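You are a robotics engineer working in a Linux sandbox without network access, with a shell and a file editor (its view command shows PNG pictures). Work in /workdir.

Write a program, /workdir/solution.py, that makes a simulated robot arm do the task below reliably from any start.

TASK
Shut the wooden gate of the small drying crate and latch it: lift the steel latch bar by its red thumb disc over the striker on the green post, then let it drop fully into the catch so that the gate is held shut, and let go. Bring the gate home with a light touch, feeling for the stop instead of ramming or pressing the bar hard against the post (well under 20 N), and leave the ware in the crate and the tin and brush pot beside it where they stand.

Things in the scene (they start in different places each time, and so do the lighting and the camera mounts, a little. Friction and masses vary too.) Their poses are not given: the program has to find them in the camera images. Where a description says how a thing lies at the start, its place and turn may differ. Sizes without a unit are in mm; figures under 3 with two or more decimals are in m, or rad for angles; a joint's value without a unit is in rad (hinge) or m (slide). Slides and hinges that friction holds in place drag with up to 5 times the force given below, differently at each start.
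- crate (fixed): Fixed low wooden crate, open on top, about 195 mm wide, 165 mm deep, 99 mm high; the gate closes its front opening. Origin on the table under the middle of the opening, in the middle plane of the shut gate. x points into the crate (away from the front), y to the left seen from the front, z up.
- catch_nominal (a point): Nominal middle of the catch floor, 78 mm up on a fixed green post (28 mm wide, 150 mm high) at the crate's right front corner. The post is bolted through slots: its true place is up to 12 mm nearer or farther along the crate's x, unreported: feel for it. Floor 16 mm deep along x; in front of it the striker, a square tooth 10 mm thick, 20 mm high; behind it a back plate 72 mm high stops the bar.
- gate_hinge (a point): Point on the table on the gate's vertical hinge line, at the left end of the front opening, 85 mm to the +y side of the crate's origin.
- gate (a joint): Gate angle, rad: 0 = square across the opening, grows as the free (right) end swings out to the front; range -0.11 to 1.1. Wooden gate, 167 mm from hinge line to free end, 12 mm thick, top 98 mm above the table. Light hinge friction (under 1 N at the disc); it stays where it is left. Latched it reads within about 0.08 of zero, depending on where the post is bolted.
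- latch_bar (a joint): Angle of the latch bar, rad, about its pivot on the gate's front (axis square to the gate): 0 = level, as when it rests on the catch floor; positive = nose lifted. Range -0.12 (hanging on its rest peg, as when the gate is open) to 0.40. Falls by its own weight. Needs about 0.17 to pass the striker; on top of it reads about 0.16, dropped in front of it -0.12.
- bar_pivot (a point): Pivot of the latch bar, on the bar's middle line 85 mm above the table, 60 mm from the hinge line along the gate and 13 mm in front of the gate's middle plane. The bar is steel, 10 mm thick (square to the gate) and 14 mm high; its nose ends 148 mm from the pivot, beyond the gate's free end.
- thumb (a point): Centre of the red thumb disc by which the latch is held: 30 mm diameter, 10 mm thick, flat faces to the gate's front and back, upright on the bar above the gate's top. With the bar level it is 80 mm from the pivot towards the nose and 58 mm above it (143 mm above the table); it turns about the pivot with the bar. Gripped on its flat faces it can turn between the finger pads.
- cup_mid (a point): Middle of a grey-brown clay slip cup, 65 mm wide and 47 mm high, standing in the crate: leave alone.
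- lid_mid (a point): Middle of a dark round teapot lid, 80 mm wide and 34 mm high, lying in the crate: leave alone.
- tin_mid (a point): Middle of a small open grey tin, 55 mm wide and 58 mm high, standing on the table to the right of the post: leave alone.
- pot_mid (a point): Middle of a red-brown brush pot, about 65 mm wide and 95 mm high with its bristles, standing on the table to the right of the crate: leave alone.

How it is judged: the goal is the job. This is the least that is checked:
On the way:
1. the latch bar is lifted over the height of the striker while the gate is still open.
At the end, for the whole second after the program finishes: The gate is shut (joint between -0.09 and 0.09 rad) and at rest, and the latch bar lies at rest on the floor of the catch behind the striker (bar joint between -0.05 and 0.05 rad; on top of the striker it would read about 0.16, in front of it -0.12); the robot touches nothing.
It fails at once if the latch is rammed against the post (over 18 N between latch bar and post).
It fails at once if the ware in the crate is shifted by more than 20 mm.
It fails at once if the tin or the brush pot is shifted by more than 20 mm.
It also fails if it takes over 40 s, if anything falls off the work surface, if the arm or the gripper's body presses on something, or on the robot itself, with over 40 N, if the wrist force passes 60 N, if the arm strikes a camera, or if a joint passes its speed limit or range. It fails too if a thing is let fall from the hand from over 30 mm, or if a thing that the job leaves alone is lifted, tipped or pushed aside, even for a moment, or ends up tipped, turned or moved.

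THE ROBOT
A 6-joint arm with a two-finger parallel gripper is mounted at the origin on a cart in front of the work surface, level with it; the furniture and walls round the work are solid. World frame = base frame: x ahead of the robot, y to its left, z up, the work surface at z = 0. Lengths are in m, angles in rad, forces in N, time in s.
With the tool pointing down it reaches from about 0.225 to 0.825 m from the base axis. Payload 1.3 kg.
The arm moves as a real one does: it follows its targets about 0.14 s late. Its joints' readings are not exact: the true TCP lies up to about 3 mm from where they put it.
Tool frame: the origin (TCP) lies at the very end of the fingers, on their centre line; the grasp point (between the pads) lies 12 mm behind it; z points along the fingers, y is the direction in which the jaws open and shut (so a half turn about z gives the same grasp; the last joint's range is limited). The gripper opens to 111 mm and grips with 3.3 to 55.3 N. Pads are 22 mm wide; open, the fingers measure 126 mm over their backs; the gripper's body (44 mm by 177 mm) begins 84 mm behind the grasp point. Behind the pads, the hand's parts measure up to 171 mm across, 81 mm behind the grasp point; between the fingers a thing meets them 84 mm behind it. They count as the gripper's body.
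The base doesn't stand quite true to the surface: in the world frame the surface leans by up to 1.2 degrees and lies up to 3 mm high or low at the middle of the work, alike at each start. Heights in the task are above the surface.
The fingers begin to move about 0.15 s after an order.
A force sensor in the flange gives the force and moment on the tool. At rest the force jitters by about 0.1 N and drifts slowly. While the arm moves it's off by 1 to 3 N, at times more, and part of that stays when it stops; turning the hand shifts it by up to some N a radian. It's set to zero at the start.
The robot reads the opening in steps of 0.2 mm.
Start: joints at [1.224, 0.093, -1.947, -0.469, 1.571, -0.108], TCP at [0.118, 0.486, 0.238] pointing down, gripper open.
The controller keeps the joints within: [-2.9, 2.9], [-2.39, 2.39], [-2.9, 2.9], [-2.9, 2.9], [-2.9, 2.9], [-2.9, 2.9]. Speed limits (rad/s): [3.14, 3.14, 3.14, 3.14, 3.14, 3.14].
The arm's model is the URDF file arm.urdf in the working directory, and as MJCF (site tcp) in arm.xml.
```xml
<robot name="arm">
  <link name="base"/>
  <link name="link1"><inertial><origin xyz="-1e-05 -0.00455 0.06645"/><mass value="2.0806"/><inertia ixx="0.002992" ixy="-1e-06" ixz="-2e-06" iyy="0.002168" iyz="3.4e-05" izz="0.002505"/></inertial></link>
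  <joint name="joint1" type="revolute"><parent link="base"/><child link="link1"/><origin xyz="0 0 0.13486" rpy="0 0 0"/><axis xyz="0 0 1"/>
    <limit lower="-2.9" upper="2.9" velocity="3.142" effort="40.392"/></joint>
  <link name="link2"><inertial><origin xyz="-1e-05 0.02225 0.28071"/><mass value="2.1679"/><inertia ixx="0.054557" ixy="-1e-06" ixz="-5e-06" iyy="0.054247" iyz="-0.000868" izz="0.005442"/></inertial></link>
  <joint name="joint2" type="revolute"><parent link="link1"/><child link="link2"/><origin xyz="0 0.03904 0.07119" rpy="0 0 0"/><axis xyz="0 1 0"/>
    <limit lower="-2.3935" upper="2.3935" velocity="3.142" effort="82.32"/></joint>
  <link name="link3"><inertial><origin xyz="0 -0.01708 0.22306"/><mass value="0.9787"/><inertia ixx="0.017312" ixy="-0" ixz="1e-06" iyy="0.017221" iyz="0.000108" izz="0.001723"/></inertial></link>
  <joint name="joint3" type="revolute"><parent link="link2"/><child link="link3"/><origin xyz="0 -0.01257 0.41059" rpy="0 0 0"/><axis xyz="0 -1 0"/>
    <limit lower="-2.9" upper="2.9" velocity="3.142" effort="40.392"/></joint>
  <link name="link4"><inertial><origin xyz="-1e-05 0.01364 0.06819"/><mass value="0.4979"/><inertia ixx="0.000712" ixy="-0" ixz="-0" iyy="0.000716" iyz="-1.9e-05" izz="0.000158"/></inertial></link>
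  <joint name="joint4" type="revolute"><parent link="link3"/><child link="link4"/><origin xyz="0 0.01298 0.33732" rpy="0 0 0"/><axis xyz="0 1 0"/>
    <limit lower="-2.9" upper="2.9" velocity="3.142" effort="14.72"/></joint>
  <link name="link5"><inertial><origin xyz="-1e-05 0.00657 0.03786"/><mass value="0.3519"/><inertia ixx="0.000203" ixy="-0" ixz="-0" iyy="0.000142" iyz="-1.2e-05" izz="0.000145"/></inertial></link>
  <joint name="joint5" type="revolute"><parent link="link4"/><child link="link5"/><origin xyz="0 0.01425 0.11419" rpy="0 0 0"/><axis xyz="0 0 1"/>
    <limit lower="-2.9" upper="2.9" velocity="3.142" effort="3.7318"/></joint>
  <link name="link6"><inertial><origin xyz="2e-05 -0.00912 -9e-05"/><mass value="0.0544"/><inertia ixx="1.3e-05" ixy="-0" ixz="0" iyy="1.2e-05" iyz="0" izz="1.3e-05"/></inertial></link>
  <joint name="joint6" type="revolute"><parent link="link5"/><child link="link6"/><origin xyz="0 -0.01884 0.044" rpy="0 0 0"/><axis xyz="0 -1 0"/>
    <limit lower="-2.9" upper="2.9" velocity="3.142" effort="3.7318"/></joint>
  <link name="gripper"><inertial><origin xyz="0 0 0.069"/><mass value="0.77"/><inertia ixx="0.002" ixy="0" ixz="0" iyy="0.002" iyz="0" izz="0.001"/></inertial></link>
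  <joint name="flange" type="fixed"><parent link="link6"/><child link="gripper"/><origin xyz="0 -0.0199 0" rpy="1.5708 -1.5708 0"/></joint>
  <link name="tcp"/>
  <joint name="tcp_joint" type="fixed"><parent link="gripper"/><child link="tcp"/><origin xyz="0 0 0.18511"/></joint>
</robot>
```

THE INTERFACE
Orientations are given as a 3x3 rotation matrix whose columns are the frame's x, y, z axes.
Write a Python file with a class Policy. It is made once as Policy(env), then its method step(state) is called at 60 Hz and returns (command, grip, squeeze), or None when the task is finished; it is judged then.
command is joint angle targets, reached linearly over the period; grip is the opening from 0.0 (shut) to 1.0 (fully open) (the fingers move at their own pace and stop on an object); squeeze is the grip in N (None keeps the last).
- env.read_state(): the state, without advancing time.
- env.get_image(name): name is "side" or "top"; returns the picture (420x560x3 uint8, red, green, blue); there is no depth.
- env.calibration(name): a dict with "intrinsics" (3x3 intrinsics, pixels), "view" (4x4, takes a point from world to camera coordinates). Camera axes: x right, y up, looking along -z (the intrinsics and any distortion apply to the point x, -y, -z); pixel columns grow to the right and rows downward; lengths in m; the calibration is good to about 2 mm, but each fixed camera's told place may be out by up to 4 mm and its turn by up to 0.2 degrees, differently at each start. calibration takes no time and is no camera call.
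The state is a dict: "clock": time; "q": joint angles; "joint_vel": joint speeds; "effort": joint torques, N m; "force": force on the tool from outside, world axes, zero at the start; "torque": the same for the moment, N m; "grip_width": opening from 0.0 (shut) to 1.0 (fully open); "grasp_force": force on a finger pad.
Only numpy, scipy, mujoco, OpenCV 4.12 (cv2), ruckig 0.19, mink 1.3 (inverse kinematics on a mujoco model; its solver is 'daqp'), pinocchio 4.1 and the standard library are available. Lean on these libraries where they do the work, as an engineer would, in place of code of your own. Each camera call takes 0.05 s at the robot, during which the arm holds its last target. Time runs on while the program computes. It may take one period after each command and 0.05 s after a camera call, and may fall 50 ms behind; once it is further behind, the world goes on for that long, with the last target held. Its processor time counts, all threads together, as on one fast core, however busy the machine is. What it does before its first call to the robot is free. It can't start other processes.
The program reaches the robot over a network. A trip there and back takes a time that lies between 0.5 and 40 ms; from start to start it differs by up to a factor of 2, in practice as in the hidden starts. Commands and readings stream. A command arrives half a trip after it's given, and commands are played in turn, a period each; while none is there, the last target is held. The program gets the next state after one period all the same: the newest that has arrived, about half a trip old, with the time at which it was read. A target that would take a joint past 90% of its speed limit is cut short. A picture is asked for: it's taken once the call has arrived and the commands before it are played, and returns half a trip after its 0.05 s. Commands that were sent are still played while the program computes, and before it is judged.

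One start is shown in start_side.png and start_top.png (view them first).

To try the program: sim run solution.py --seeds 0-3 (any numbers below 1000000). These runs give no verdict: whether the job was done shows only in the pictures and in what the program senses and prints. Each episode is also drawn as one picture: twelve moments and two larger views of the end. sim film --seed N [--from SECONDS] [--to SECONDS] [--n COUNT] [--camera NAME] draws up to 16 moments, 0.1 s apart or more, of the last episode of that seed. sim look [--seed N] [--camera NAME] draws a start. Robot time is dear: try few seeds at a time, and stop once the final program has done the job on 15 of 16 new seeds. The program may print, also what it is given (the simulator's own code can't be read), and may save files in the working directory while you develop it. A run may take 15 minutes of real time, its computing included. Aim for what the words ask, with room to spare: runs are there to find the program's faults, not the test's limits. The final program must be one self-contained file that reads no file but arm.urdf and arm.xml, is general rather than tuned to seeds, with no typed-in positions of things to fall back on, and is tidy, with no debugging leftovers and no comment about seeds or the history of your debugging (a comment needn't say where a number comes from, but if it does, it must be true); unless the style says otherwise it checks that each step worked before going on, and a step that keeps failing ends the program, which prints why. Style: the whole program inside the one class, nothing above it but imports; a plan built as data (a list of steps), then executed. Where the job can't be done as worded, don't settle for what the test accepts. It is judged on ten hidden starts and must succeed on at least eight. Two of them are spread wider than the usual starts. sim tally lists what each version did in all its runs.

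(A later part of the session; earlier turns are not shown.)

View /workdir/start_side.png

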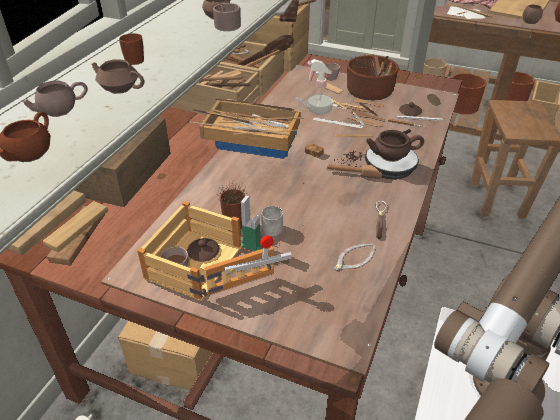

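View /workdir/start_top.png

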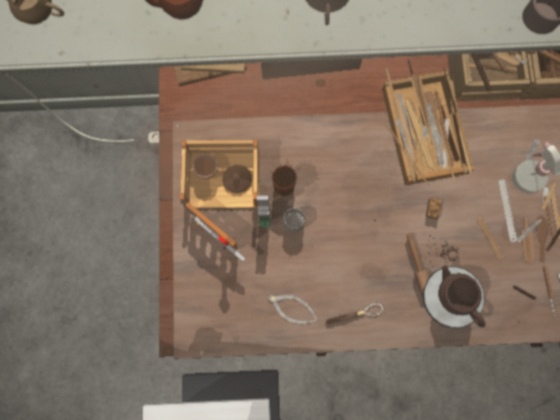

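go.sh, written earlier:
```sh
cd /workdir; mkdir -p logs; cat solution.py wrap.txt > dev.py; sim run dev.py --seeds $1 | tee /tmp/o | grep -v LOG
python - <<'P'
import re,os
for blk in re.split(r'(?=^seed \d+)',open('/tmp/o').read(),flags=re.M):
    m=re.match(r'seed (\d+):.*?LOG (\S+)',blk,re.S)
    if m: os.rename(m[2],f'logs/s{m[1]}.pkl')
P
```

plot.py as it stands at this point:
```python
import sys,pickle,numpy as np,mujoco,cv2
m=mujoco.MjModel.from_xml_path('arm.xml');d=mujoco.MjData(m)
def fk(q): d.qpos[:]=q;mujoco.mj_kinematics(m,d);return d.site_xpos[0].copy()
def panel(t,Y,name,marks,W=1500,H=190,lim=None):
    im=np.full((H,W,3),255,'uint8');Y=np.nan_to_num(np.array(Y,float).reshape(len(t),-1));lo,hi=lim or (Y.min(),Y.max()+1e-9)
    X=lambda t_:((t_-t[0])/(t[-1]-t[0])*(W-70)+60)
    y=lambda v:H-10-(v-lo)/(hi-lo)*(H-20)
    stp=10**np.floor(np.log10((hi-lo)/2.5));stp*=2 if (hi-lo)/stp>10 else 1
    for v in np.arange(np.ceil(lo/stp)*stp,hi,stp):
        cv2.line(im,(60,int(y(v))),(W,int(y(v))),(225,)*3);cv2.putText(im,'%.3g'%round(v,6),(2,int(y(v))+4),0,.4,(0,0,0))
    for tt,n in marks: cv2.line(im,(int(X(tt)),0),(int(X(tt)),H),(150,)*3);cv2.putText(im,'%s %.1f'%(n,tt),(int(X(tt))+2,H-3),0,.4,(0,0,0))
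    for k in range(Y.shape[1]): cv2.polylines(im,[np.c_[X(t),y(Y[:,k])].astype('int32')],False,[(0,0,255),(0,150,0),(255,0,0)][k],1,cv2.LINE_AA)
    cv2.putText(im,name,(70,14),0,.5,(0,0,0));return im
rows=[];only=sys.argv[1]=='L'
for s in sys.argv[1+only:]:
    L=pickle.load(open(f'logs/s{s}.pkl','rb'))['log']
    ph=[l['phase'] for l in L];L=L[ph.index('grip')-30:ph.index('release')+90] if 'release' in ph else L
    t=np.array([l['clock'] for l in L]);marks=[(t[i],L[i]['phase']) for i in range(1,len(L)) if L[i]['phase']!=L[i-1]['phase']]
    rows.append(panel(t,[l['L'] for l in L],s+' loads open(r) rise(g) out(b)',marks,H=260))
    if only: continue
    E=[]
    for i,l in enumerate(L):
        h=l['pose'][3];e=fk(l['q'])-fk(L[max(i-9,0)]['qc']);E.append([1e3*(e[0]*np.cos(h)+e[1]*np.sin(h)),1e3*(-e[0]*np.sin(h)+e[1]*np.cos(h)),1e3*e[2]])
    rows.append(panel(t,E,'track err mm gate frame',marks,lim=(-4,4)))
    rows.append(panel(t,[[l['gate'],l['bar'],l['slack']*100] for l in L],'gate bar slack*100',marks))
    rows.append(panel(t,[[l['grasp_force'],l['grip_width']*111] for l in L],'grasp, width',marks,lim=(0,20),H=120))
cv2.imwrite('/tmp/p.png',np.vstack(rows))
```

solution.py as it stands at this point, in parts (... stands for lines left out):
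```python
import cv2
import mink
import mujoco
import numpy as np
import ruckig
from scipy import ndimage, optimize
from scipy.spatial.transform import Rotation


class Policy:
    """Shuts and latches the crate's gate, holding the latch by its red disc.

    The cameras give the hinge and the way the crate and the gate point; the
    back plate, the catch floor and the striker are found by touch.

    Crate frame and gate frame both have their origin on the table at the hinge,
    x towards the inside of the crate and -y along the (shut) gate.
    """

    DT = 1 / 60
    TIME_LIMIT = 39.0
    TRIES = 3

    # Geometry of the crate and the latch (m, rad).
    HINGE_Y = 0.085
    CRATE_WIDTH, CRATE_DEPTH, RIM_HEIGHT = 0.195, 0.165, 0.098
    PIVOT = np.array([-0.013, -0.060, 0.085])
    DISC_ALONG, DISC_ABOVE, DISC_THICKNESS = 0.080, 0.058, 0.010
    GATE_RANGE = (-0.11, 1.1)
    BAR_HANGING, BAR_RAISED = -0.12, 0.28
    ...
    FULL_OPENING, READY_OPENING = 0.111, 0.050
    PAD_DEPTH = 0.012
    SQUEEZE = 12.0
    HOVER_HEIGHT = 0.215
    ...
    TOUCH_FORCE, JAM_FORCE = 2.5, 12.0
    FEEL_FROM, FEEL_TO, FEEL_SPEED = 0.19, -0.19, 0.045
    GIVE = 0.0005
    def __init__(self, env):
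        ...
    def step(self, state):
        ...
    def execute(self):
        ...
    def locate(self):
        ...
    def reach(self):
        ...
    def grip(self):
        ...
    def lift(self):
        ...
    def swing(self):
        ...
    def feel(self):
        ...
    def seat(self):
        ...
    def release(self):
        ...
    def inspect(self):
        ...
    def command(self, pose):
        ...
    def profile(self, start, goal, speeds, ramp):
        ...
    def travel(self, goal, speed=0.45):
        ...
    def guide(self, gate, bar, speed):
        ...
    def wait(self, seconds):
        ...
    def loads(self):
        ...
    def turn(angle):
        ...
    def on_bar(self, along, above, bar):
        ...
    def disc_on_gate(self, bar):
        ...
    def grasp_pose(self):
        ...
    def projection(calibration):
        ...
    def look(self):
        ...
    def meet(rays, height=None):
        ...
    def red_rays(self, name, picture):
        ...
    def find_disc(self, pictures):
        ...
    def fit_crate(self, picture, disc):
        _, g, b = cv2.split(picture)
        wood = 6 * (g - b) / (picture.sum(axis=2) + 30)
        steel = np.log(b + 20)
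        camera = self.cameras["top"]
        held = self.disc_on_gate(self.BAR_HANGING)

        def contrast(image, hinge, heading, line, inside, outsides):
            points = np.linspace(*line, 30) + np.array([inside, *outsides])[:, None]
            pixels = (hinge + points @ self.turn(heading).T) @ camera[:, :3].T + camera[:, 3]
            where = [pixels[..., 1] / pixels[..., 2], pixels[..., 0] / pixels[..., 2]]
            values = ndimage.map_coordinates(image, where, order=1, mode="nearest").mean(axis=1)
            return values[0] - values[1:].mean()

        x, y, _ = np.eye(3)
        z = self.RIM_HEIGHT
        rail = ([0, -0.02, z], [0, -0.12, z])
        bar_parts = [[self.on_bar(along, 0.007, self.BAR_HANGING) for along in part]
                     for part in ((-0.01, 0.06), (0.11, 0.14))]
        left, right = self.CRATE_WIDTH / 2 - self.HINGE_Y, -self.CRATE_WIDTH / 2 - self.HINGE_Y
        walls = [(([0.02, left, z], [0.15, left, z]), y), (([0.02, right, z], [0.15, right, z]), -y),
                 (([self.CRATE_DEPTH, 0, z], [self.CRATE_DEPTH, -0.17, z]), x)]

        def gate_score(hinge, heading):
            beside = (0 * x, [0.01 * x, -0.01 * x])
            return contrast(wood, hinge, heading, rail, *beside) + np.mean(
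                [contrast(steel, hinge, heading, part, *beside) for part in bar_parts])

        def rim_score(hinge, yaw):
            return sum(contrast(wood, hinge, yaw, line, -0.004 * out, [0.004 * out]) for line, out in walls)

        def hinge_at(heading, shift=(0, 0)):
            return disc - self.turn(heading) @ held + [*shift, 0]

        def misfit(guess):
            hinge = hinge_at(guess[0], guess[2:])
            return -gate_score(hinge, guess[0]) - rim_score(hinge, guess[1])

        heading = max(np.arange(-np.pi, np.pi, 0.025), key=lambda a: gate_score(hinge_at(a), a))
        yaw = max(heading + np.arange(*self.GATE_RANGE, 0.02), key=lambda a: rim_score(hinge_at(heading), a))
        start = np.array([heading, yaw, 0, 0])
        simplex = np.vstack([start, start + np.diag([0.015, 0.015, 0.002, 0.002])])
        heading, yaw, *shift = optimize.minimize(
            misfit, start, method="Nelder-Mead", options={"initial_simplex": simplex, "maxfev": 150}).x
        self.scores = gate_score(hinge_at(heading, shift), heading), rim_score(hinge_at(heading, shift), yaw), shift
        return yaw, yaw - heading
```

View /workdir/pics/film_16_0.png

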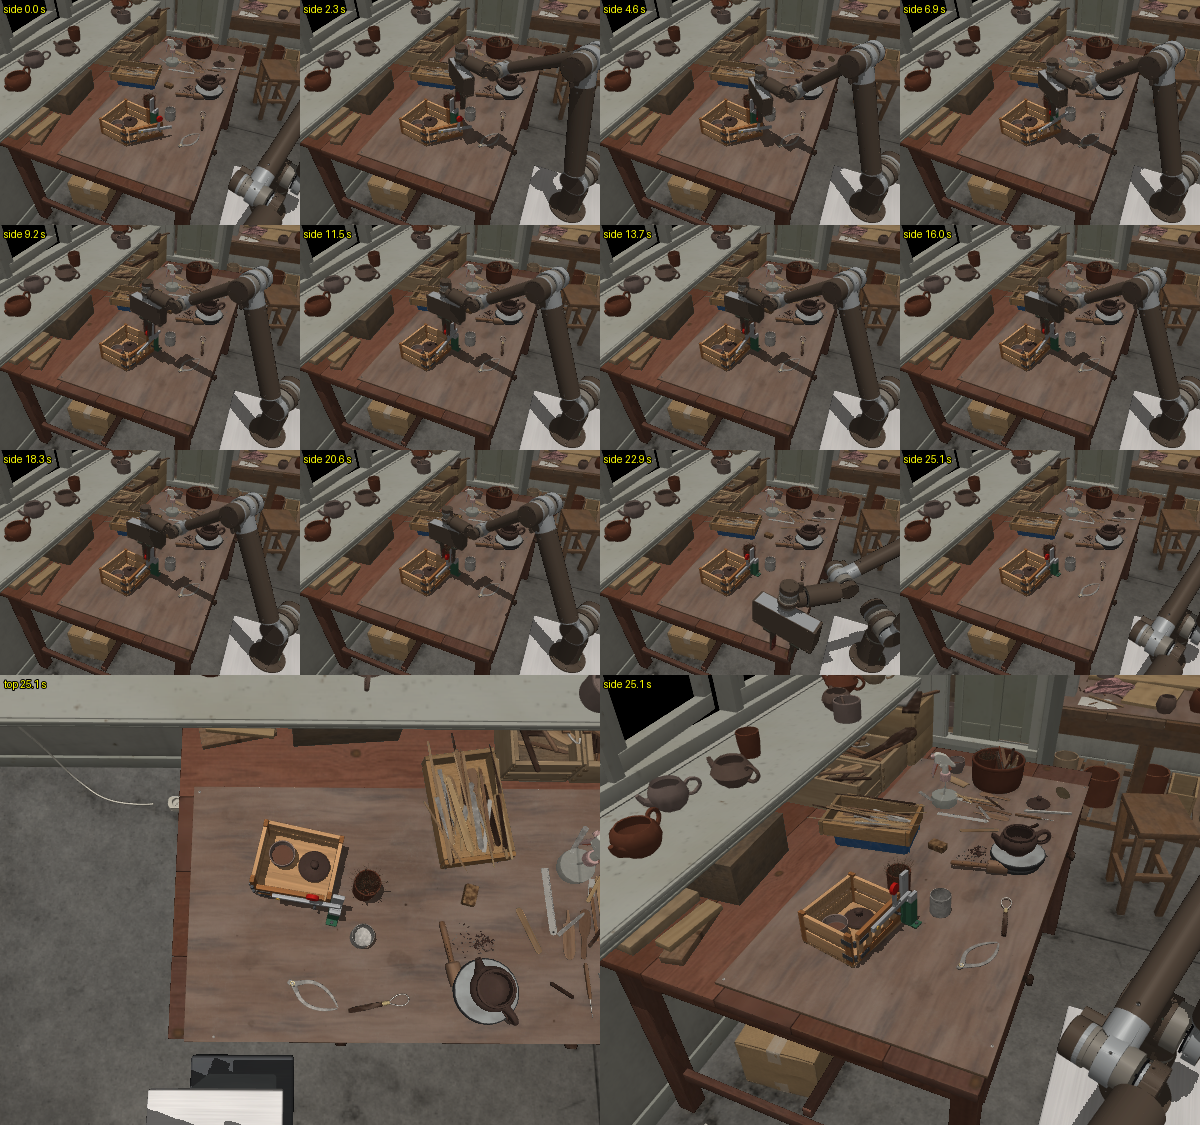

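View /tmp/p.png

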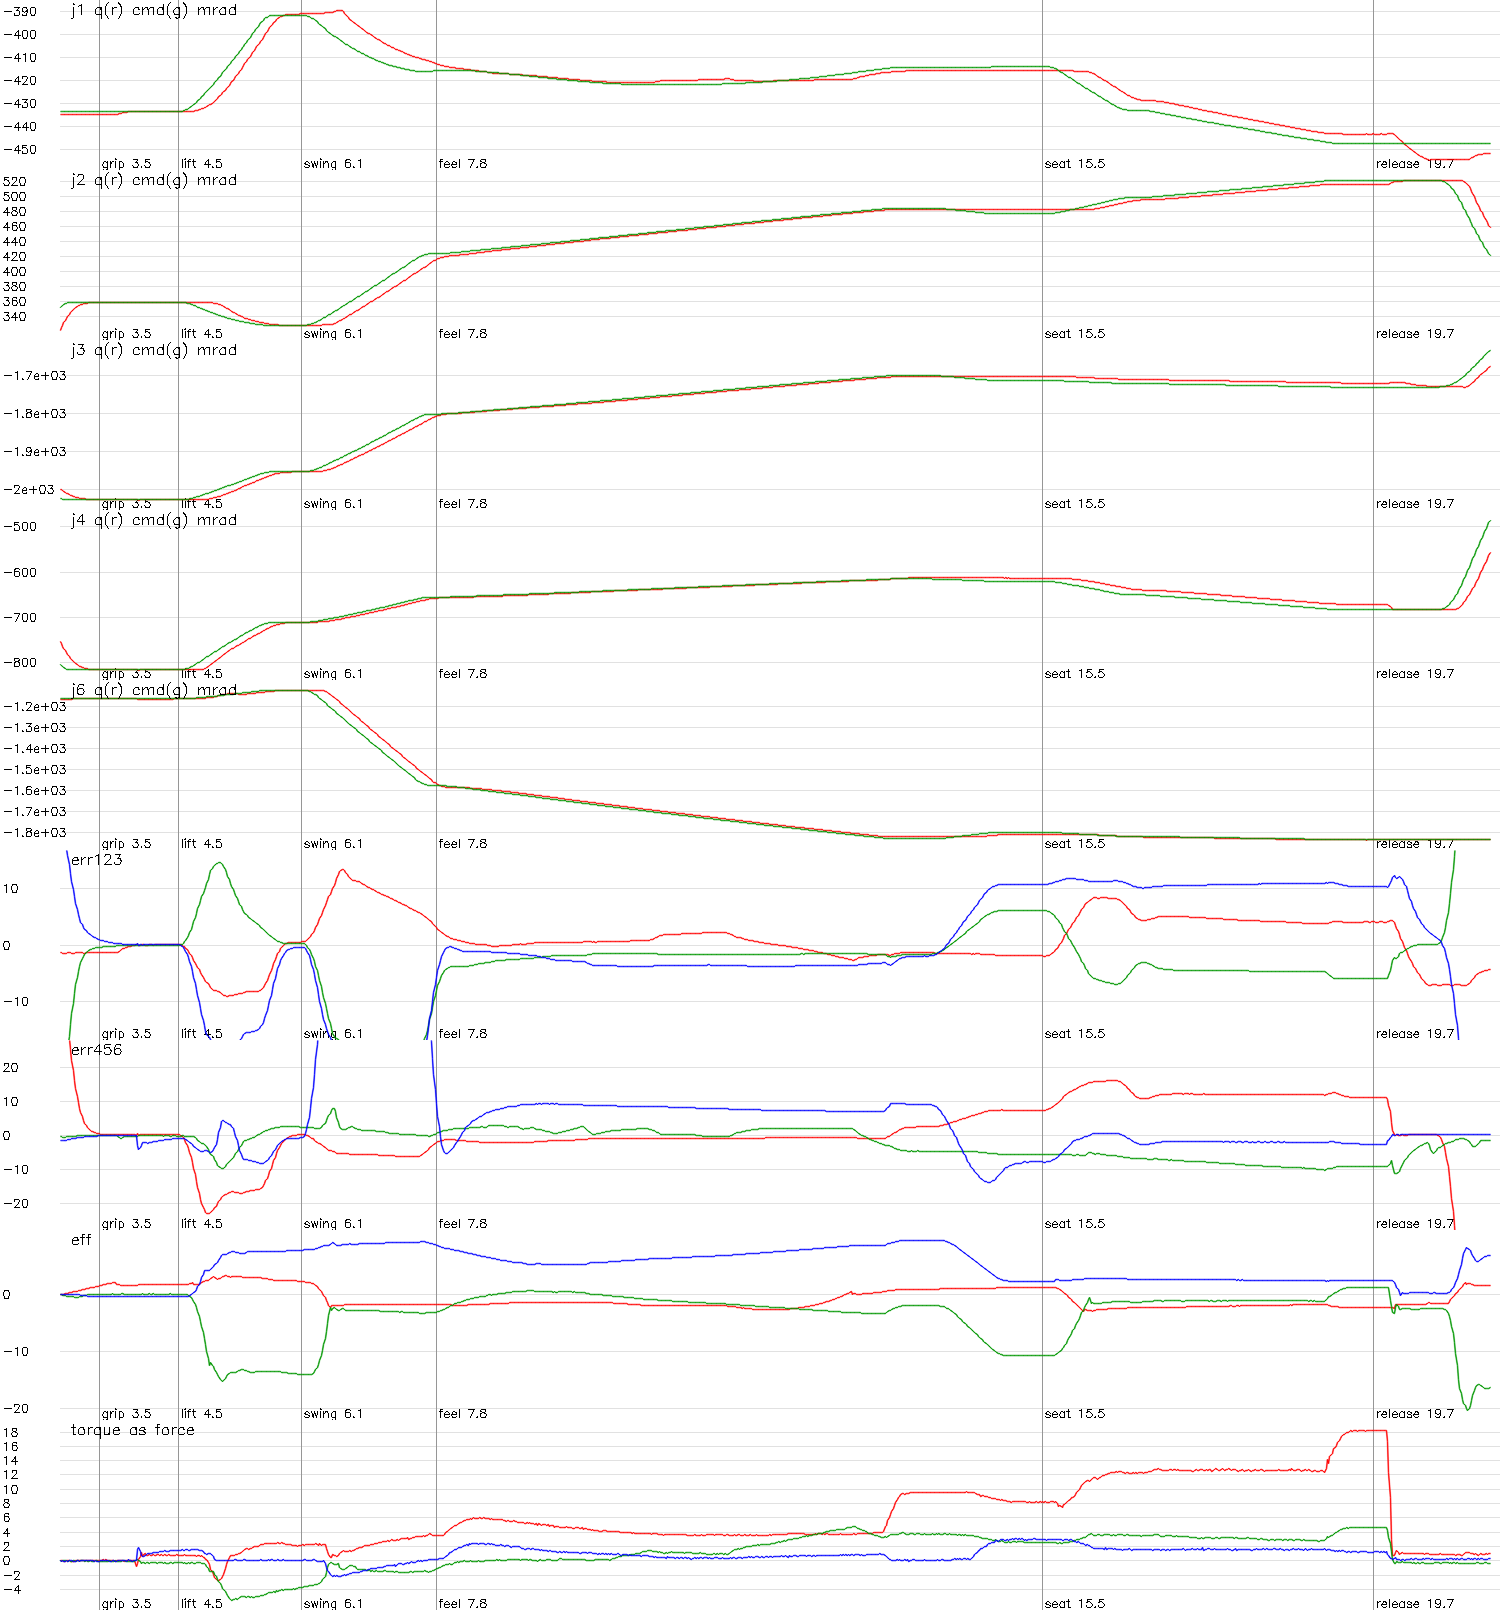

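```bash
cd /workdir; cat > solution.py <<'E'
import cv2
import mink
import mujoco
import numpy as np
import ruckig
from scipy import ndimage, optimize


class Policy:
    """Shuts and latches the crate's gate, holding the latch by its red disc.

    The cameras give the hinge and the way the crate and the gate point; the
    back plate and the catch floor are found by touch.

    The gate's frame has its origin on the table at the hinge, x towards the
    gate's back and -y along the gate. With the gate shut its axes are the crate's.
    """

    class Failure(Exception):
        """A step did not work; the message says why."""

    DT = 1 / 60
    LAG = 0.2  # from an order to the reading of its effect (s)
    DEADLINE = 38.5  # s
    TRIES = 3

    # Crate and latch (m, rad).
    HINGE_Y = 0.085
    CRATE_WIDTH, CRATE_DEPTH, RIM_HEIGHT = 0.195, 0.165, 0.098
    PIVOT = np.array([-0.013, -0.060, 0.085])
    DISC_ALONG, DISC_ABOVE, DISC_THICKNESS = 0.080, 0.058, 0.010
    GATE_RANGE = (-0.11, 1.1)
    BAR_HANGING, BAR_RAISED = -0.12, 0.28
    BAR_CLEAR = 0.22  # safely above the striker
    BAR_IN_CATCH = 0.09  # safely below the striker's top
    BAR_PAST_FLOOR = -0.08
    FEEL_FROM, FEEL_TO = 0.20, -0.22  # gate angles that span the post's play and the cameras' error

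    # Hand (m, N).
    FULL_OPENING, READY_OPENING = 0.111, 0.050
    PAD_DEPTH, PAD_LEVER = 0.012, 0.173  # from the pads to the TCP and to the flange
    SQUEEZE = 14.0
    HOVER_HEIGHT = 0.215

    # Touch (N), speeds of the gate and the bar (rad/s), and yielding (m/s per N).
    STOP_FORCE, FLOOR_FORCE, LEAN_FORCE, JAM_FORCE = 1.5, 2.0, 0.7, 12.0
    LIFT_SPEED, SWING_SPEED, FEEL_SPEED, LOWER_SPEED = 0.35, 0.25, 0.04, 0.08
    OUTWARD_GIVE, GATE_GIVE = 0.0005, 0.0008

    def __init__(self, env):
        self.env = env
        self.cameras = {name: self.projection(env.calibration(name)) for name in ("top", "side")}
        self.arm = mink.Configuration(mujoco.MjModel.from_xml_path("arm.xml"))
        self.sensed_arm = mink.Configuration(self.arm.model)
        self.tcp_task = mink.FrameTask("tcp", "site", position_cost=1.0, orientation_cost=0.3)
        self.opening = self.READY_OPENING

        # Each step, and the step to go back to if it fails.
        self.plan = [
            (self.clear_view, self.clear_view),
            (self.locate, self.clear_view),
            (self.reach, self.clear_view),
            (self.grip, self.clear_view),
            (self.lift, self.clear_view),
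            (self.swing, self.clear_view),
            (self.feel_for_stop, self.lift),
            (self.seat, self.lift),
            (self.let_go, self.let_go),
            (self.withdraw, self.withdraw),
            (self.inspect, self.inspect),
        ]
        self.program = self.execute()

    def step(self, state):
        self.state = state
        if state["clock"] > self.DEADLINE:
            print("Giving up: out of time.")
            return None
        try:
            next(self.program)
        except StopIteration:
            return None
        return self.arm.q, self.opening / self.FULL_OPENING, self.SQUEEZE

    def execute(self):
        """Runs the plan; like every step, it yields once for each control period."""
        self.arm.update(self.state["q"])
        self.home = self.pose = self.sensed_pose()
        steps = [step for step, _ in self.plan]
        failures = dict.fromkeys(steps, 0)
        index = 0
        while index < len(steps):
            step, fallback = self.plan[index]
            try:
                yield from step()
                index += 1
            except self.Failure as reason:
                failures[step] += 1
                print(f"{step.__name__} failed: {reason}")
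                if failures[step] == self.TRIES:
                    print(f"Giving up: {step.__name__} failed {self.TRIES} times.")
                    yield from self.clear_view()
                    return
                index = steps.index(fallback)

    def require(self, condition, reason):
        if not condition:
            raise self.Failure(reason)

    # Steps

    def clear_view(self):
        """Sets down whatever is held and takes the arm out of the pictures."""
        if self.holding():
            for _ in self.guide(2 * self.LOWER_SPEED, bar=self.BAR_HANGING):
                if self.loads()[1] > self.JAM_FORCE / 2:
                    break
                yield
        if self.opening != self.READY_OPENING:
            self.opening = self.READY_OPENING
            yield from self.wait(0.6)
        if not np.allclose(self.pose, self.home):
            yield from self.withdraw()
        yield

    def locate(self):
        pictures = self.look()
        rays = self.find_disc(pictures)
        self.bar, self.slack = self.BAR_HANGING, 0.0
        on_gate = self.disc_on_gate(self.bar)
        self.yaw, self.gate = self.fit_crate(pictures["top"], self.meet([rays["top"]], on_gate[2]))
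        disc = self.meet(rays.values(), on_gate[2])
        self.hinge = disc - self.turn(self.yaw - self.gate) @ on_gate
        self.stereo_error = self.meet(rays.values()) - disc
        yield

    def reach(self):
        goal = self.grasp_pose()
        yield from self.travel([*goal[:2], self.HOVER_HEIGHT, goal[3]], 0.45)
        yield from self.wait(self.LAG)
        self.tare()
        for _ in self.travel(goal, 0.1):
            self.require(self.force()[2] < self.JAM_FORCE, "the fingers met something on the way down")
            yield
        yield from self.wait(0.4)
        self.require(np.linalg.norm((self.sensed_pose() - goal)[:3]) < 0.005, "the hand did not arrive at the disc")
        self.tare()

    def grip(self):
        self.opening = 0.0
        yield from self.wait(0.8)
        self.require(self.holding(), "the disc is not between the pads")

    def lift(self):
        yield from self.carry(self.LIFT_SPEED, bar=self.BAR_RAISED)
        yield from self.wait(0.3)
        self.require(self.sensed_bar() > self.BAR_CLEAR, "the bar did not rise above the striker")

    def swing(self):
        yield from self.carry(self.SWING_SPEED, gate=self.FEEL_FROM)
        yield from self.wait(self.LAG)

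    def feel_for_stop(self):
        """Creeps shut until the load rises above the hinge's drag: the bar is on the back plate."""
        history = []
        for _ in self.carry(self.FEEL_SPEED, gate=self.FEEL_TO):
            history.append(self.loads()[0])
            if self.rise(history) > self.STOP_FORCE:
                self.drag = self.baseline(history)
                self.gate += self.FEEL_SPEED * self.LAG
                return
            yield
        raise self.Failure("no stop was felt")

    def seat(self):
        """Slides the bar down the back plate, barely leaning on it, until it meets the floor."""
        history = []
        for _ in self.carry(self.LOWER_SPEED, bar=2 * self.BAR_PAST_FLOOR):
            pressing, rising, _ = self.loads()
            history.append(rising)
            excess = pressing - self.drag - self.LEAN_FORCE
            self.gate += self.GATE_GIVE * excess * self.DT / -self.disc_on_gate(self.bar)[1]
            bar = self.sensed_bar()
            if bar < self.BAR_IN_CATCH and self.rise(history) > self.FLOOR_FORCE:
                self.bar += self.LOWER_SPEED * self.LAG
                self.command(self.grasp_pose())
                return
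            self.require(rising < 0.7 * self.JAM_FORCE, "the bar landed on the striker")
            if bar < self.BAR_PAST_FLOOR:
                break
            yield
        raise self.Failure("the catch floor was not felt")

    def let_go(self):
        self.opening = self.READY_OPENING
        yield from self.wait(0.7)
        self.require(self.width() > 0.8 * self.READY_OPENING, "the fingers did not open")

    def withdraw(self):
        yield from self.travel([*self.pose[:2], self.HOVER_HEIGHT, self.pose[3]], 0.15)
        yield from self.travel(self.home, 0.45)

    def inspect(self):
        """Reads the angles of the gate and the bar from where the disc has come to rest."""
        yield from self.wait(0.3)
        disc = self.meet(self.find_disc(self.look()).values()) - self.stereo_error
        x, y, z = self.turn(self.yaw).T @ (disc - self.hinge)
        level = self.disc_on_gate(0.0)
        gate = np.arctan2(-x, -y) - np.arctan2(-level[0], -level[1])
        bar = (z - level[2]) / self.DISC_ALONG
        reading = f"gate {gate:.3f} rad, bar {bar:.3f} rad"
        self.require(abs(gate) < 0.1 and abs(bar) < 0.05, f"it does not look latched: {reading}")
        print(f"Latched: {reading}.")

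    # Motion. A pose is (x, y, z, heading of the jaws), with the hand pointing down.

    def command(self, pose):
        self.pose = np.array(pose)
        down = np.array([[0.0, 1, 0], [1, 0, 0], [0, 0, -1]])
        rotation = mink.SO3.from_matrix(self.turn(pose[3]) @ down)
        self.tcp_task.set_target(mink.SE3.from_rotation_and_translation(rotation, self.pose[:3]))
        for _ in range(2):
            velocity = mink.solve_ik(self.arm, [self.tcp_task], self.DT, "daqp", damping=1e-8)
            self.arm.integrate_inplace(velocity, self.DT)

    def profile(self, start, goal, speeds, ramp):
        """Yields the points of a jerk-limited straight move, one for each period."""
        generator = ruckig.Ruckig(len(start), self.DT)
        move, point = ruckig.InputParameter(len(start)), ruckig.OutputParameter(len(start))
        move.current_position, move.target_position = list(start), list(goal)
        move.max_velocity = speeds
        move.max_acceleration = [speed / ramp for speed in speeds]
        move.max_jerk = [3 * speed / ramp**2 for speed in speeds]
        move.synchronization = ruckig.Synchronization.Phase
        result = ruckig.Result.Working
        while result == ruckig.Result.Working:
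            result = generator.update(move, point)
            point.pass_to_input(move)
            yield point.new_position

    def travel(self, goal, speed):
        for pose in self.profile(self.pose, goal, [speed] * 3 + [1.5], 0.3):
            self.command(pose)
            yield

    def guide(self, speed, **goal):
        """Turns the gate or the bar to an angle, yielding in the direction the disc cannot go."""
        (joint, angle), = goal.items()
        for point in self.profile([getattr(self, joint)], [angle], [speed], 0.2):
            setattr(self, joint, point[0])
            self.slack += self.OUTWARD_GIVE * self.loads()[2] * self.DT
            self.command(self.grasp_pose())
            yield

    def carry(self, speed, **goal):
        """Guides the disc, and fails if it is lost or the latch jams."""
        for _ in self.guide(speed, **goal):
            self.require(self.holding(), "the disc slipped from the pads")
            self.require(np.abs(self.loads()).max() < self.JAM_FORCE, "the latch is jammed")
            yield

    def wait(self, seconds):
        for _ in range(round(seconds / self.DT)):
            yield

    # Sensing

    def sensed_pose(self):
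        self.sensed_arm.update(self.state["q"])
        tcp = self.sensed_arm.get_transform_frame_to_world("tcp", "site")
        jaws = tcp.rotation().as_matrix()[:, 1]
        return np.append(tcp.translation(), np.arctan2(jaws[1], jaws[0]))

    def sensed_bar(self):
        """The bar's angle by where the hand really is; joint friction keeps it off its target."""
        error = (self.sensed_pose() - self.pose)[:3]
        return self.bar + self.latch_axes()[1] @ error / np.hypot(self.DISC_ALONG, self.DISC_ABOVE)

    def width(self):
        return self.state["grip_width"] * self.FULL_OPENING

    def holding(self):
        return abs(self.width() - self.DISC_THICKNESS) < 0.004 and self.state["grasp_force"] > self.SQUEEZE / 3

    def raw_force(self):
        """Force at the pads. Its level part comes from the moment, which is the steadier reading."""
        moment = self.state["torque"]
        return np.array([-moment[1] / self.PAD_LEVER, moment[0] / self.PAD_LEVER, self.state["force"][2]])

    def tare(self):
        self.zero = self.raw_force()

    def force(self):
        return self.raw_force() - self.zero

    def loads(self):
        return self.latch_axes() @ self.force()

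    @staticmethod
    def baseline(history):
        return np.median(history[-45:-15])

    def rise(self, history):
        """How far the newest loads stand above those of a moment ago."""
        return np.mean(history[-3:]) - self.baseline(history) if len(history) > 30 else 0.0

    # Geometry

    @staticmethod
    def turn(angle):
        c, s = np.cos(angle), np.sin(angle)
        return np.array([[c, -s, 0], [s, c, 0], [0, 0, 1]])

    def on_bar(self, along, above, bar):
        """A point of the bar, in the gate's frame."""
        c, s = np.cos(bar), np.sin(bar)
        return self.PIVOT + [0, above * s - along * c, along * s + above * c]

    def disc_on_gate(self, bar):
        return self.on_bar(self.DISC_ALONG, self.DISC_ABOVE, bar)

    def latch_axes(self):
        """World directions at the disc, as rows: gate opening, bar rising, away from the pivot."""
        disc = self.disc_on_gate(self.bar)
        outward = disc - self.PIVOT
        axes = np.array([[disc[1], -disc[0], 0], [0, outward[2], -outward[1]], outward])
        return axes / np.linalg.norm(axes, axis=1, keepdims=True) @ self.turn(self.yaw - self.gate).T

    def grasp_pose(self):
        heading = self.yaw - self.gate
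        tcp = self.disc_on_gate(self.bar) - [0, self.slack, self.PAD_DEPTH]
        return np.append(self.hinge + self.turn(heading) @ tcp, heading)

    # Vision. A ray is (origin, unit direction).

    @staticmethod
    def projection(calibration):
        return np.array(calibration["intrinsics"]) @ np.diag([1, -1, -1]) @ np.array(calibration["view"])[:3]

    def look(self):
        return {name: self.env.get_image(name).astype(np.float32) for name in self.cameras}

    @staticmethod
    def meet(rays, height=None):
        """The point nearest to the rays, at the given height if there is one."""
        across = [np.eye(3) - np.outer(direction, direction) for _, direction in rays]
        a = np.vstack(across)
        b = np.concatenate([matrix @ origin for matrix, (origin, _) in zip(across, rays)])
        if height is None:
            return np.linalg.lstsq(a, b, rcond=None)[0]
        return np.append(np.linalg.lstsq(a[:, :2], b - height * a[:, 2], rcond=None)[0], height)

    def red_spots(self, name, picture):
        """The reddest disc-sized spots of a picture, as (redness, ray)."""
        r, g, b = cv2.split(picture)
        red = cv2.GaussianBlur((r - g - np.abs(g - b)) / (r + 20), (0, 0), 0.7)
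        labels, _ = ndimage.label(red > 0.3)
        inverse = np.linalg.inv(self.cameras[name][:, :3])
        origin = -inverse @ self.cameras[name][:, 3]
        spots = []
        for label, box in enumerate(ndimage.find_objects(labels), 1):
            patch = red[box] * (labels[box] == label)
            weight = np.clip(patch / patch.max() - 0.5, 0, 0.2)
            if 15 <= np.count_nonzero(weight) <= 400:
                row, column = ndimage.center_of_mass(weight)
                direction = inverse @ [column + box[1].start, row + box[0].start, 1]
                spots.append((patch.max(), (origin, direction / np.linalg.norm(direction))))
        return sorted(spots, key=lambda spot: -spot[0])[:5]

    def find_disc(self, pictures):
        """Each camera's ray to the reddest spot that both see at about the disc's height."""
        spots = {name: self.red_spots(name, picture) for name, picture in pictures.items()}
        height = self.disc_on_gate(0.0)[2]
        pairs = [(top_red + side_red, top, side)
                 for top_red, top in spots["top"] for side_red, side in spots["side"]
                 if np.linalg.norm(self.meet([top], height) - self.meet([side], height)) < 0.045]
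        self.require(pairs, "the red disc is not seen by both cameras")
        _, top, side = max(pairs, key=lambda pair: pair[0])
        return {"top": top, "side": side}

    def fit_crate(self, picture, disc):
        """Fits the gate's rail, the bar and the crate's rim to the top picture, around the disc.

        Returns the crate's heading and the gate's angle.
        """
        _, g, b = cv2.split(picture)
        wood = 6 * (g - b) / (picture.sum(axis=2) + 30)
        steel = np.log(b + 20)
        camera = self.cameras["top"]

        x, y, _ = np.eye(3)
        z = self.RIM_HEIGHT
        rail = ([0, -0.02, z], [0, -0.12, z])
        bar_parts = [[self.on_bar(along, 0.007, self.BAR_HANGING) for along in part]
                     for part in ((-0.01, 0.06), (0.11, 0.14))]
        left, right = self.CRATE_WIDTH / 2 - self.HINGE_Y, -self.CRATE_WIDTH / 2 - self.HINGE_Y
        walls = [(([0.02, left, z], [0.15, left, z]), y),
                 (([0.02, right, z], [0.15, right, z]), -y),
                 (([self.CRATE_DEPTH, 0, z], [self.CRATE_DEPTH, -0.17, z]), x)]

        def contrast(image, hinge, heading, line, offsets):
            """The image along the line at the first offset, less that at the other offsets."""
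            points = np.linspace(*line, 30) + np.array(offsets)[:, None]
            pixels = (hinge + points @ self.turn(heading).T) @ camera[:, :3].T + camera[:, 3]
            where = [pixels[..., 1] / pixels[..., 2], pixels[..., 0] / pixels[..., 2]]
            values = ndimage.map_coordinates(image, where, order=1, mode="nearest").mean(axis=1)
            return values[0] - values[1:].mean()

        def gate_score(hinge, heading):
            ridge = [0 * x, 0.01 * x, -0.01 * x]
            return contrast(wood, hinge, heading, rail, ridge) + np.mean(
                [contrast(steel, hinge, heading, part, ridge) for part in bar_parts])

        def rim_score(hinge, yaw):
            return sum(contrast(wood, hinge, yaw, line, [-0.004 * out, 0.004 * out]) for line, out in walls)

        def hinge_at(heading):
            return disc - self.turn(heading) @ self.disc_on_gate(self.BAR_HANGING)

        def scores(guess):
            heading, yaw, *shift = guess
            hinge = hinge_at(heading) + [*shift, 0]
            return gate_score(hinge, heading), rim_score(hinge, yaw)

        heading = max(np.arange(-np.pi, np.pi, 0.025), key=lambda a: gate_score(hinge_at(a), a))
        yaw = max(heading + np.arange(*self.GATE_RANGE, 0.02), key=lambda a: rim_score(hinge_at(heading), a))
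        start = np.array([heading, yaw, 0, 0])
        simplex = np.vstack([start, start + np.diag([0.015, 0.015, 0.002, 0.002])])
        best = optimize.minimize(lambda guess: -sum(scores(guess)), start, method="Nelder-Mead",
                                 options={"initial_simplex": simplex, "maxfev": 150}).x
        self.require(min(scores(best)) > 0.45, "the gate and the crate do not show next to the disc")
        return best[1], best[1] - best[0]
E
cat > wrap.txt <<'E'


import pickle
_P = Policy
class Policy(_P):
    def look(self):
        p = super().look(); self.pics = getattr(self,'pics',[])+[{k:v.astype('uint8') for k,v in p.items()}]; return p
    def step(self, st):
        if not hasattr(self,'log'): self.log=[]
        out = super().step(st)
        g=lambda n:getattr(self,n,np.nan)
        try: L=self.loads(); sb=self.sensed_bar()
        except Exception: L=np.zeros(3); sb=np.nan
        y=self.program.gi_yieldfrom
        ph=y.__name__ if y else 'end'
        ph={'let_go':'release'}.get(ph,ph)
        self.log.append(dict(st,phase=ph,gate=g('gate'),bar=g('bar'),sb=sb,drag=g('drag'),slack=g('slack'),L=L,pose=self.pose.copy(),qc=self.arm.q))
        if out is None:
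            f='logs/%.6f.pkl'%self.cameras['top'][0,3]
            pickle.dump(dict(log=self.log,pics=self.pics,cams=self.cameras),open(f,'wb')); print('LOG',f)
            P=lambda n:[l for l in self.log if l['phase']==n]
            try:
                s,f=P('seat'),P('feel_for_stop')
                print('yaw %.2f g0 %.2f stop %.3f drag %.1f maxpress %.1f floor %.3f gate drift %.3f minbar %.3f maxbar %.3f'%(self.yaw,P('grip')[0]['gate'],f[-1]['gate'],self.drag,max(l['L'][0] for l in s+P('release'))-self.drag,s[-1]['sb'],s[-1]['gate']-s[0]['gate'],min(l['sb'] for l in P('swing')+f),max(l['sb'] for l in P('swing')+f)),'maxL',np.abs([l['L'] for l in P('lift')+P('swing')+f+s]).max(0).round(1))
            except Exception as e: print(e)
        return out
E
sed -i "s/l\['slack'\]\*100\]/l['sb']]/; s/gate bar slack\*100/gate bar sensedbar/" plot.py
bash go.sh 0-3; python plot.py L 0 1 2 3
```

View /tmp/p.png

```text
seed 0: ran (38.76 s, 0.11 s of it while the program computed)
  peaks (forces smoothed over 0.04 s; joint_speed as a share of its limit): {'wrist_N': 25.39, 'joint_speed': 0.49}
  printed:
    seat failed: the latch is jammed
    lift failed: the latch is jammed
    lift failed: the latch is jammed
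    lift failed: the latch is jammed
    Giving up: lift failed 3 times.
    yaw -0.21 g0 0.62 stop -0.061 drag 4.9 maxpress 7.0 floor 0.277 gate drift 0.017 minbar 0.270 maxbar 0.336 maxL [11.9  5.2  6.1]
seed 1: ran (23.07 s, 0.05 s of it while the program computed)
  peaks (forces smoothed over 0.04 s; joint_speed as a share of its limit): {'wrist_N': 7.36, 'joint_speed': 0.48}
  printed:
    Latched: gate 0.019 rad, bar 0.000 rad.
    yaw -0.38 g0 0.63 stop -0.011 drag 0.1 maxpress 6.5 floor 0.002 gate drift 0.004 minbar 0.279 maxbar 0.332 maxL [6.6 5.5 6.7]
seed 2: ran (38.84 s, 0.12 s of it while the program computed)
  peaks (forces smoothed over 0.04 s; joint_speed as a share of its limit): {'wrist_N': 37.22, 'joint_speed': 0.53}
  printed:
    seat failed: the latch is jammed
    lift failed: the latch is jammed
    lift failed: the latch is jammed
    lift failed: the latch is jammed
    Giving up: lift failed 3 times.
    yaw 0.00 g0 0.50 stop -0.007 drag 6.8 maxpress 5.0 floor 0.236 gate drift 0.021 minbar 0.275 maxbar 0.351 maxL [11.8  6.2  4.2]
seed 3: ran (22.12 s, 0.06 s of it while the program computed)
  peaks (forces smoothed over 0.04 s; joint_speed as a share of its limit): {'wrist_N': 9.55, 'joint_speed': 0.48}
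  printed:
    Latched: gate 0.046 rad, bar 0.007 rad.
    yaw -0.30 g0 0.70 stop 0.045 drag 4.6 maxpress 5.8 floor -0.007 gate drift -0.005 minbar 0.255 maxbar 0.359 maxL [10.4  6.2  6.1]
seed 0 drawn, picture: /workdir/pics/film_20_0.png
seed 1 drawn, picture: /workdir/pics/film_20_1.png
seed 2 drawn, picture: /workdir/pics/film_20_2.png
seed 3 drawn, picture: /workdir/pics/film_20_3.png
4 run
```

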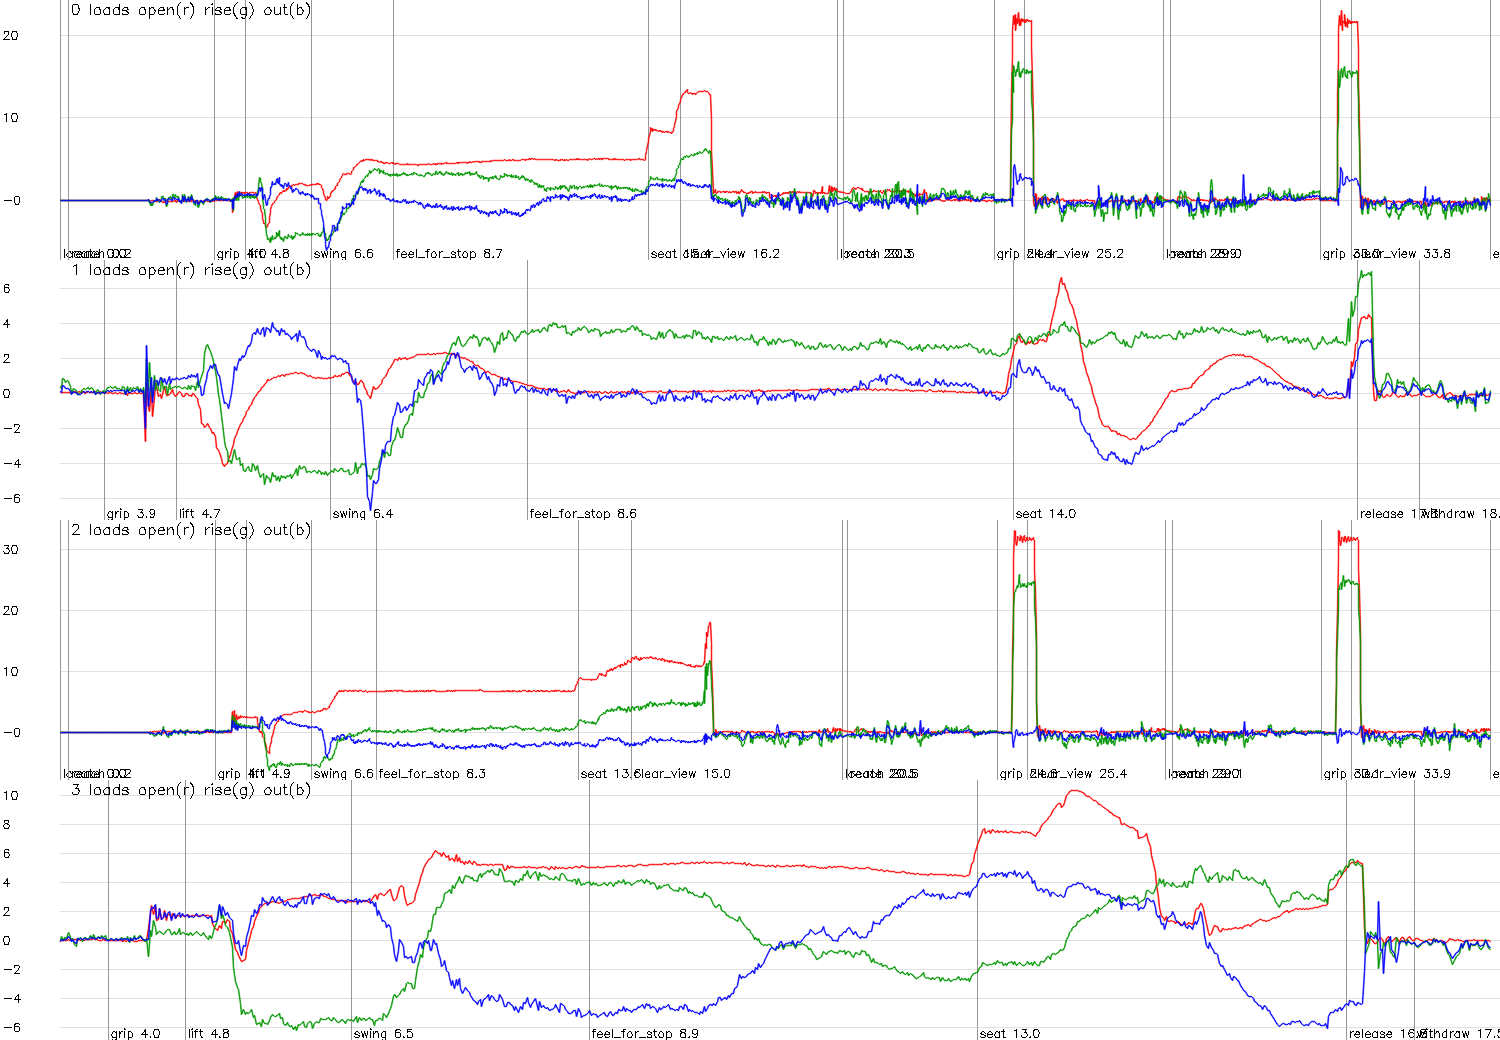

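```bash
cd /workdir; cat > idf.py <<'E'
import sys
exec(open('plot.py').read().split('rows=[]')[0])
np.set_printoptions(precision=2,suppress=True,linewidth=170)
rows=[]
for s in sys.argv[1:]:
    L=pickle.load(open(f'logs/s{s}.pkl','rb'))['log']
    ph=[l['phase'] for l in L];L=L[:ph.index('seat')+330]
    t=np.array([l['clock'] for l in L]);marks=[(t[i],L[i]['phase']) for i in range(1,len(L)) if L[i]['phase']!=L[i-1]['phase']]
    q=np.array([l['q'] for l in L]);qc=np.array([l['qc'] for l in L]);ef=np.array([l['effort'] for l in L]);v=np.array([l['joint_vel'] for l in L])
    G=[];X=[]
    for l in L:
        d.qpos[:]=l['q'];mujoco.mj_forward(m,d);G.append(d.qfrc_bias.copy())
        jp=np.zeros((3,6));jr=jp.copy();mujoco.mj_jac(m,d,jp,jr,d.xpos[-1],m.nbody-1);T=l['torque'];F=np.array([-T[1]/.173,T[0]/.173,l['force'][2]]);X.append(jp.T@F+jr.T@T)
    G=np.array(G);fr=ef-G+np.array(X)
    i0=ph.index('grip');print(s,'G',G[ph.index('seat')])
    for j in range(6):
        vv=np.gradient(q[:,j])*60;k=np.arange(len(q))>i0
        print('  j',j+1,'fr+ %.2f fr- %.2f'%(np.median(fr[k&(vv>.004)&(vv<.1),j]),np.median(fr[k&(vv<-.004)&(vv>-.1),j])))
    for j in (0,1,2,3):
        e=(qc-q)[:,j]
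        rows.append(panel(t[i0:],np.c_[fr[:,j],(ef-G)[:,j],e*[1000,1000,500,200][j]][i0:],f's{s} j{j+1} friction(r) eff-G(g) err*{[1000,1000,500,200][j]}(b)',marks,H=200,lim=[(-8,8),(-15,15),(-10,10),(-4,4)][j]))
cv2.imwrite('/tmp/p.png',np.vstack(rows[:4]+rows[-4:]))
E
python idf.py 0 1 2 3 2>/dev/null
```

View /tmp/p.png

```text
0 G [  0.   -16.12   8.4   -2.14  -0.     0.  ]
  j 1 fr+ 1.09 fr- -0.92
  j 2 fr+ 6.74 fr- -6.55
  j 3 fr+ 2.72 fr- -3.34
  j 4 fr+ 1.15 fr- -0.95
  j 5 fr+ 0.06 fr- -0.05
  j 6 fr+ 0.14 fr- -0.13
1 G [  0.   -14.78   8.18  -2.14   0.     0.  ]
  j 1 fr+ 1.47 fr- -0.85
  j 2 fr+ 6.53 fr- -6.22
  j 3 fr+ 2.85 fr- -2.74
  j 4 fr+ 0.93 fr- -0.98
  j 5 fr+ 0.09 fr- -0.10
  j 6 fr+ 0.13 fr- -0.16
2 G [  0.   -16.53   8.49  -2.14   0.    -0.  ]
  j 1 fr+ 0.91 fr- -0.91
  j 2 fr+ 7.08 fr- -6.51
  j 3 fr+ 2.97 fr- -3.41
  j 4 fr+ 1.38 fr- -1.09
  j 5 fr+ 0.03 fr- 0.01
  j 6 fr+ 0.15 fr- -0.15
3 G [  0.   -15.31   8.27  -2.14  -0.    -0.  ]
  j 1 fr+ 1.39 fr- -0.82
  j 2 fr+ 7.17 fr- -6.01
  j 3 fr+ 2.64 fr- -3.90
  j 4 fr+ 1.35 fr- -0.91
  j 5 fr+ 0.10 fr- -0.10
  j 6 fr+ 0.16 fr- -0.14
```

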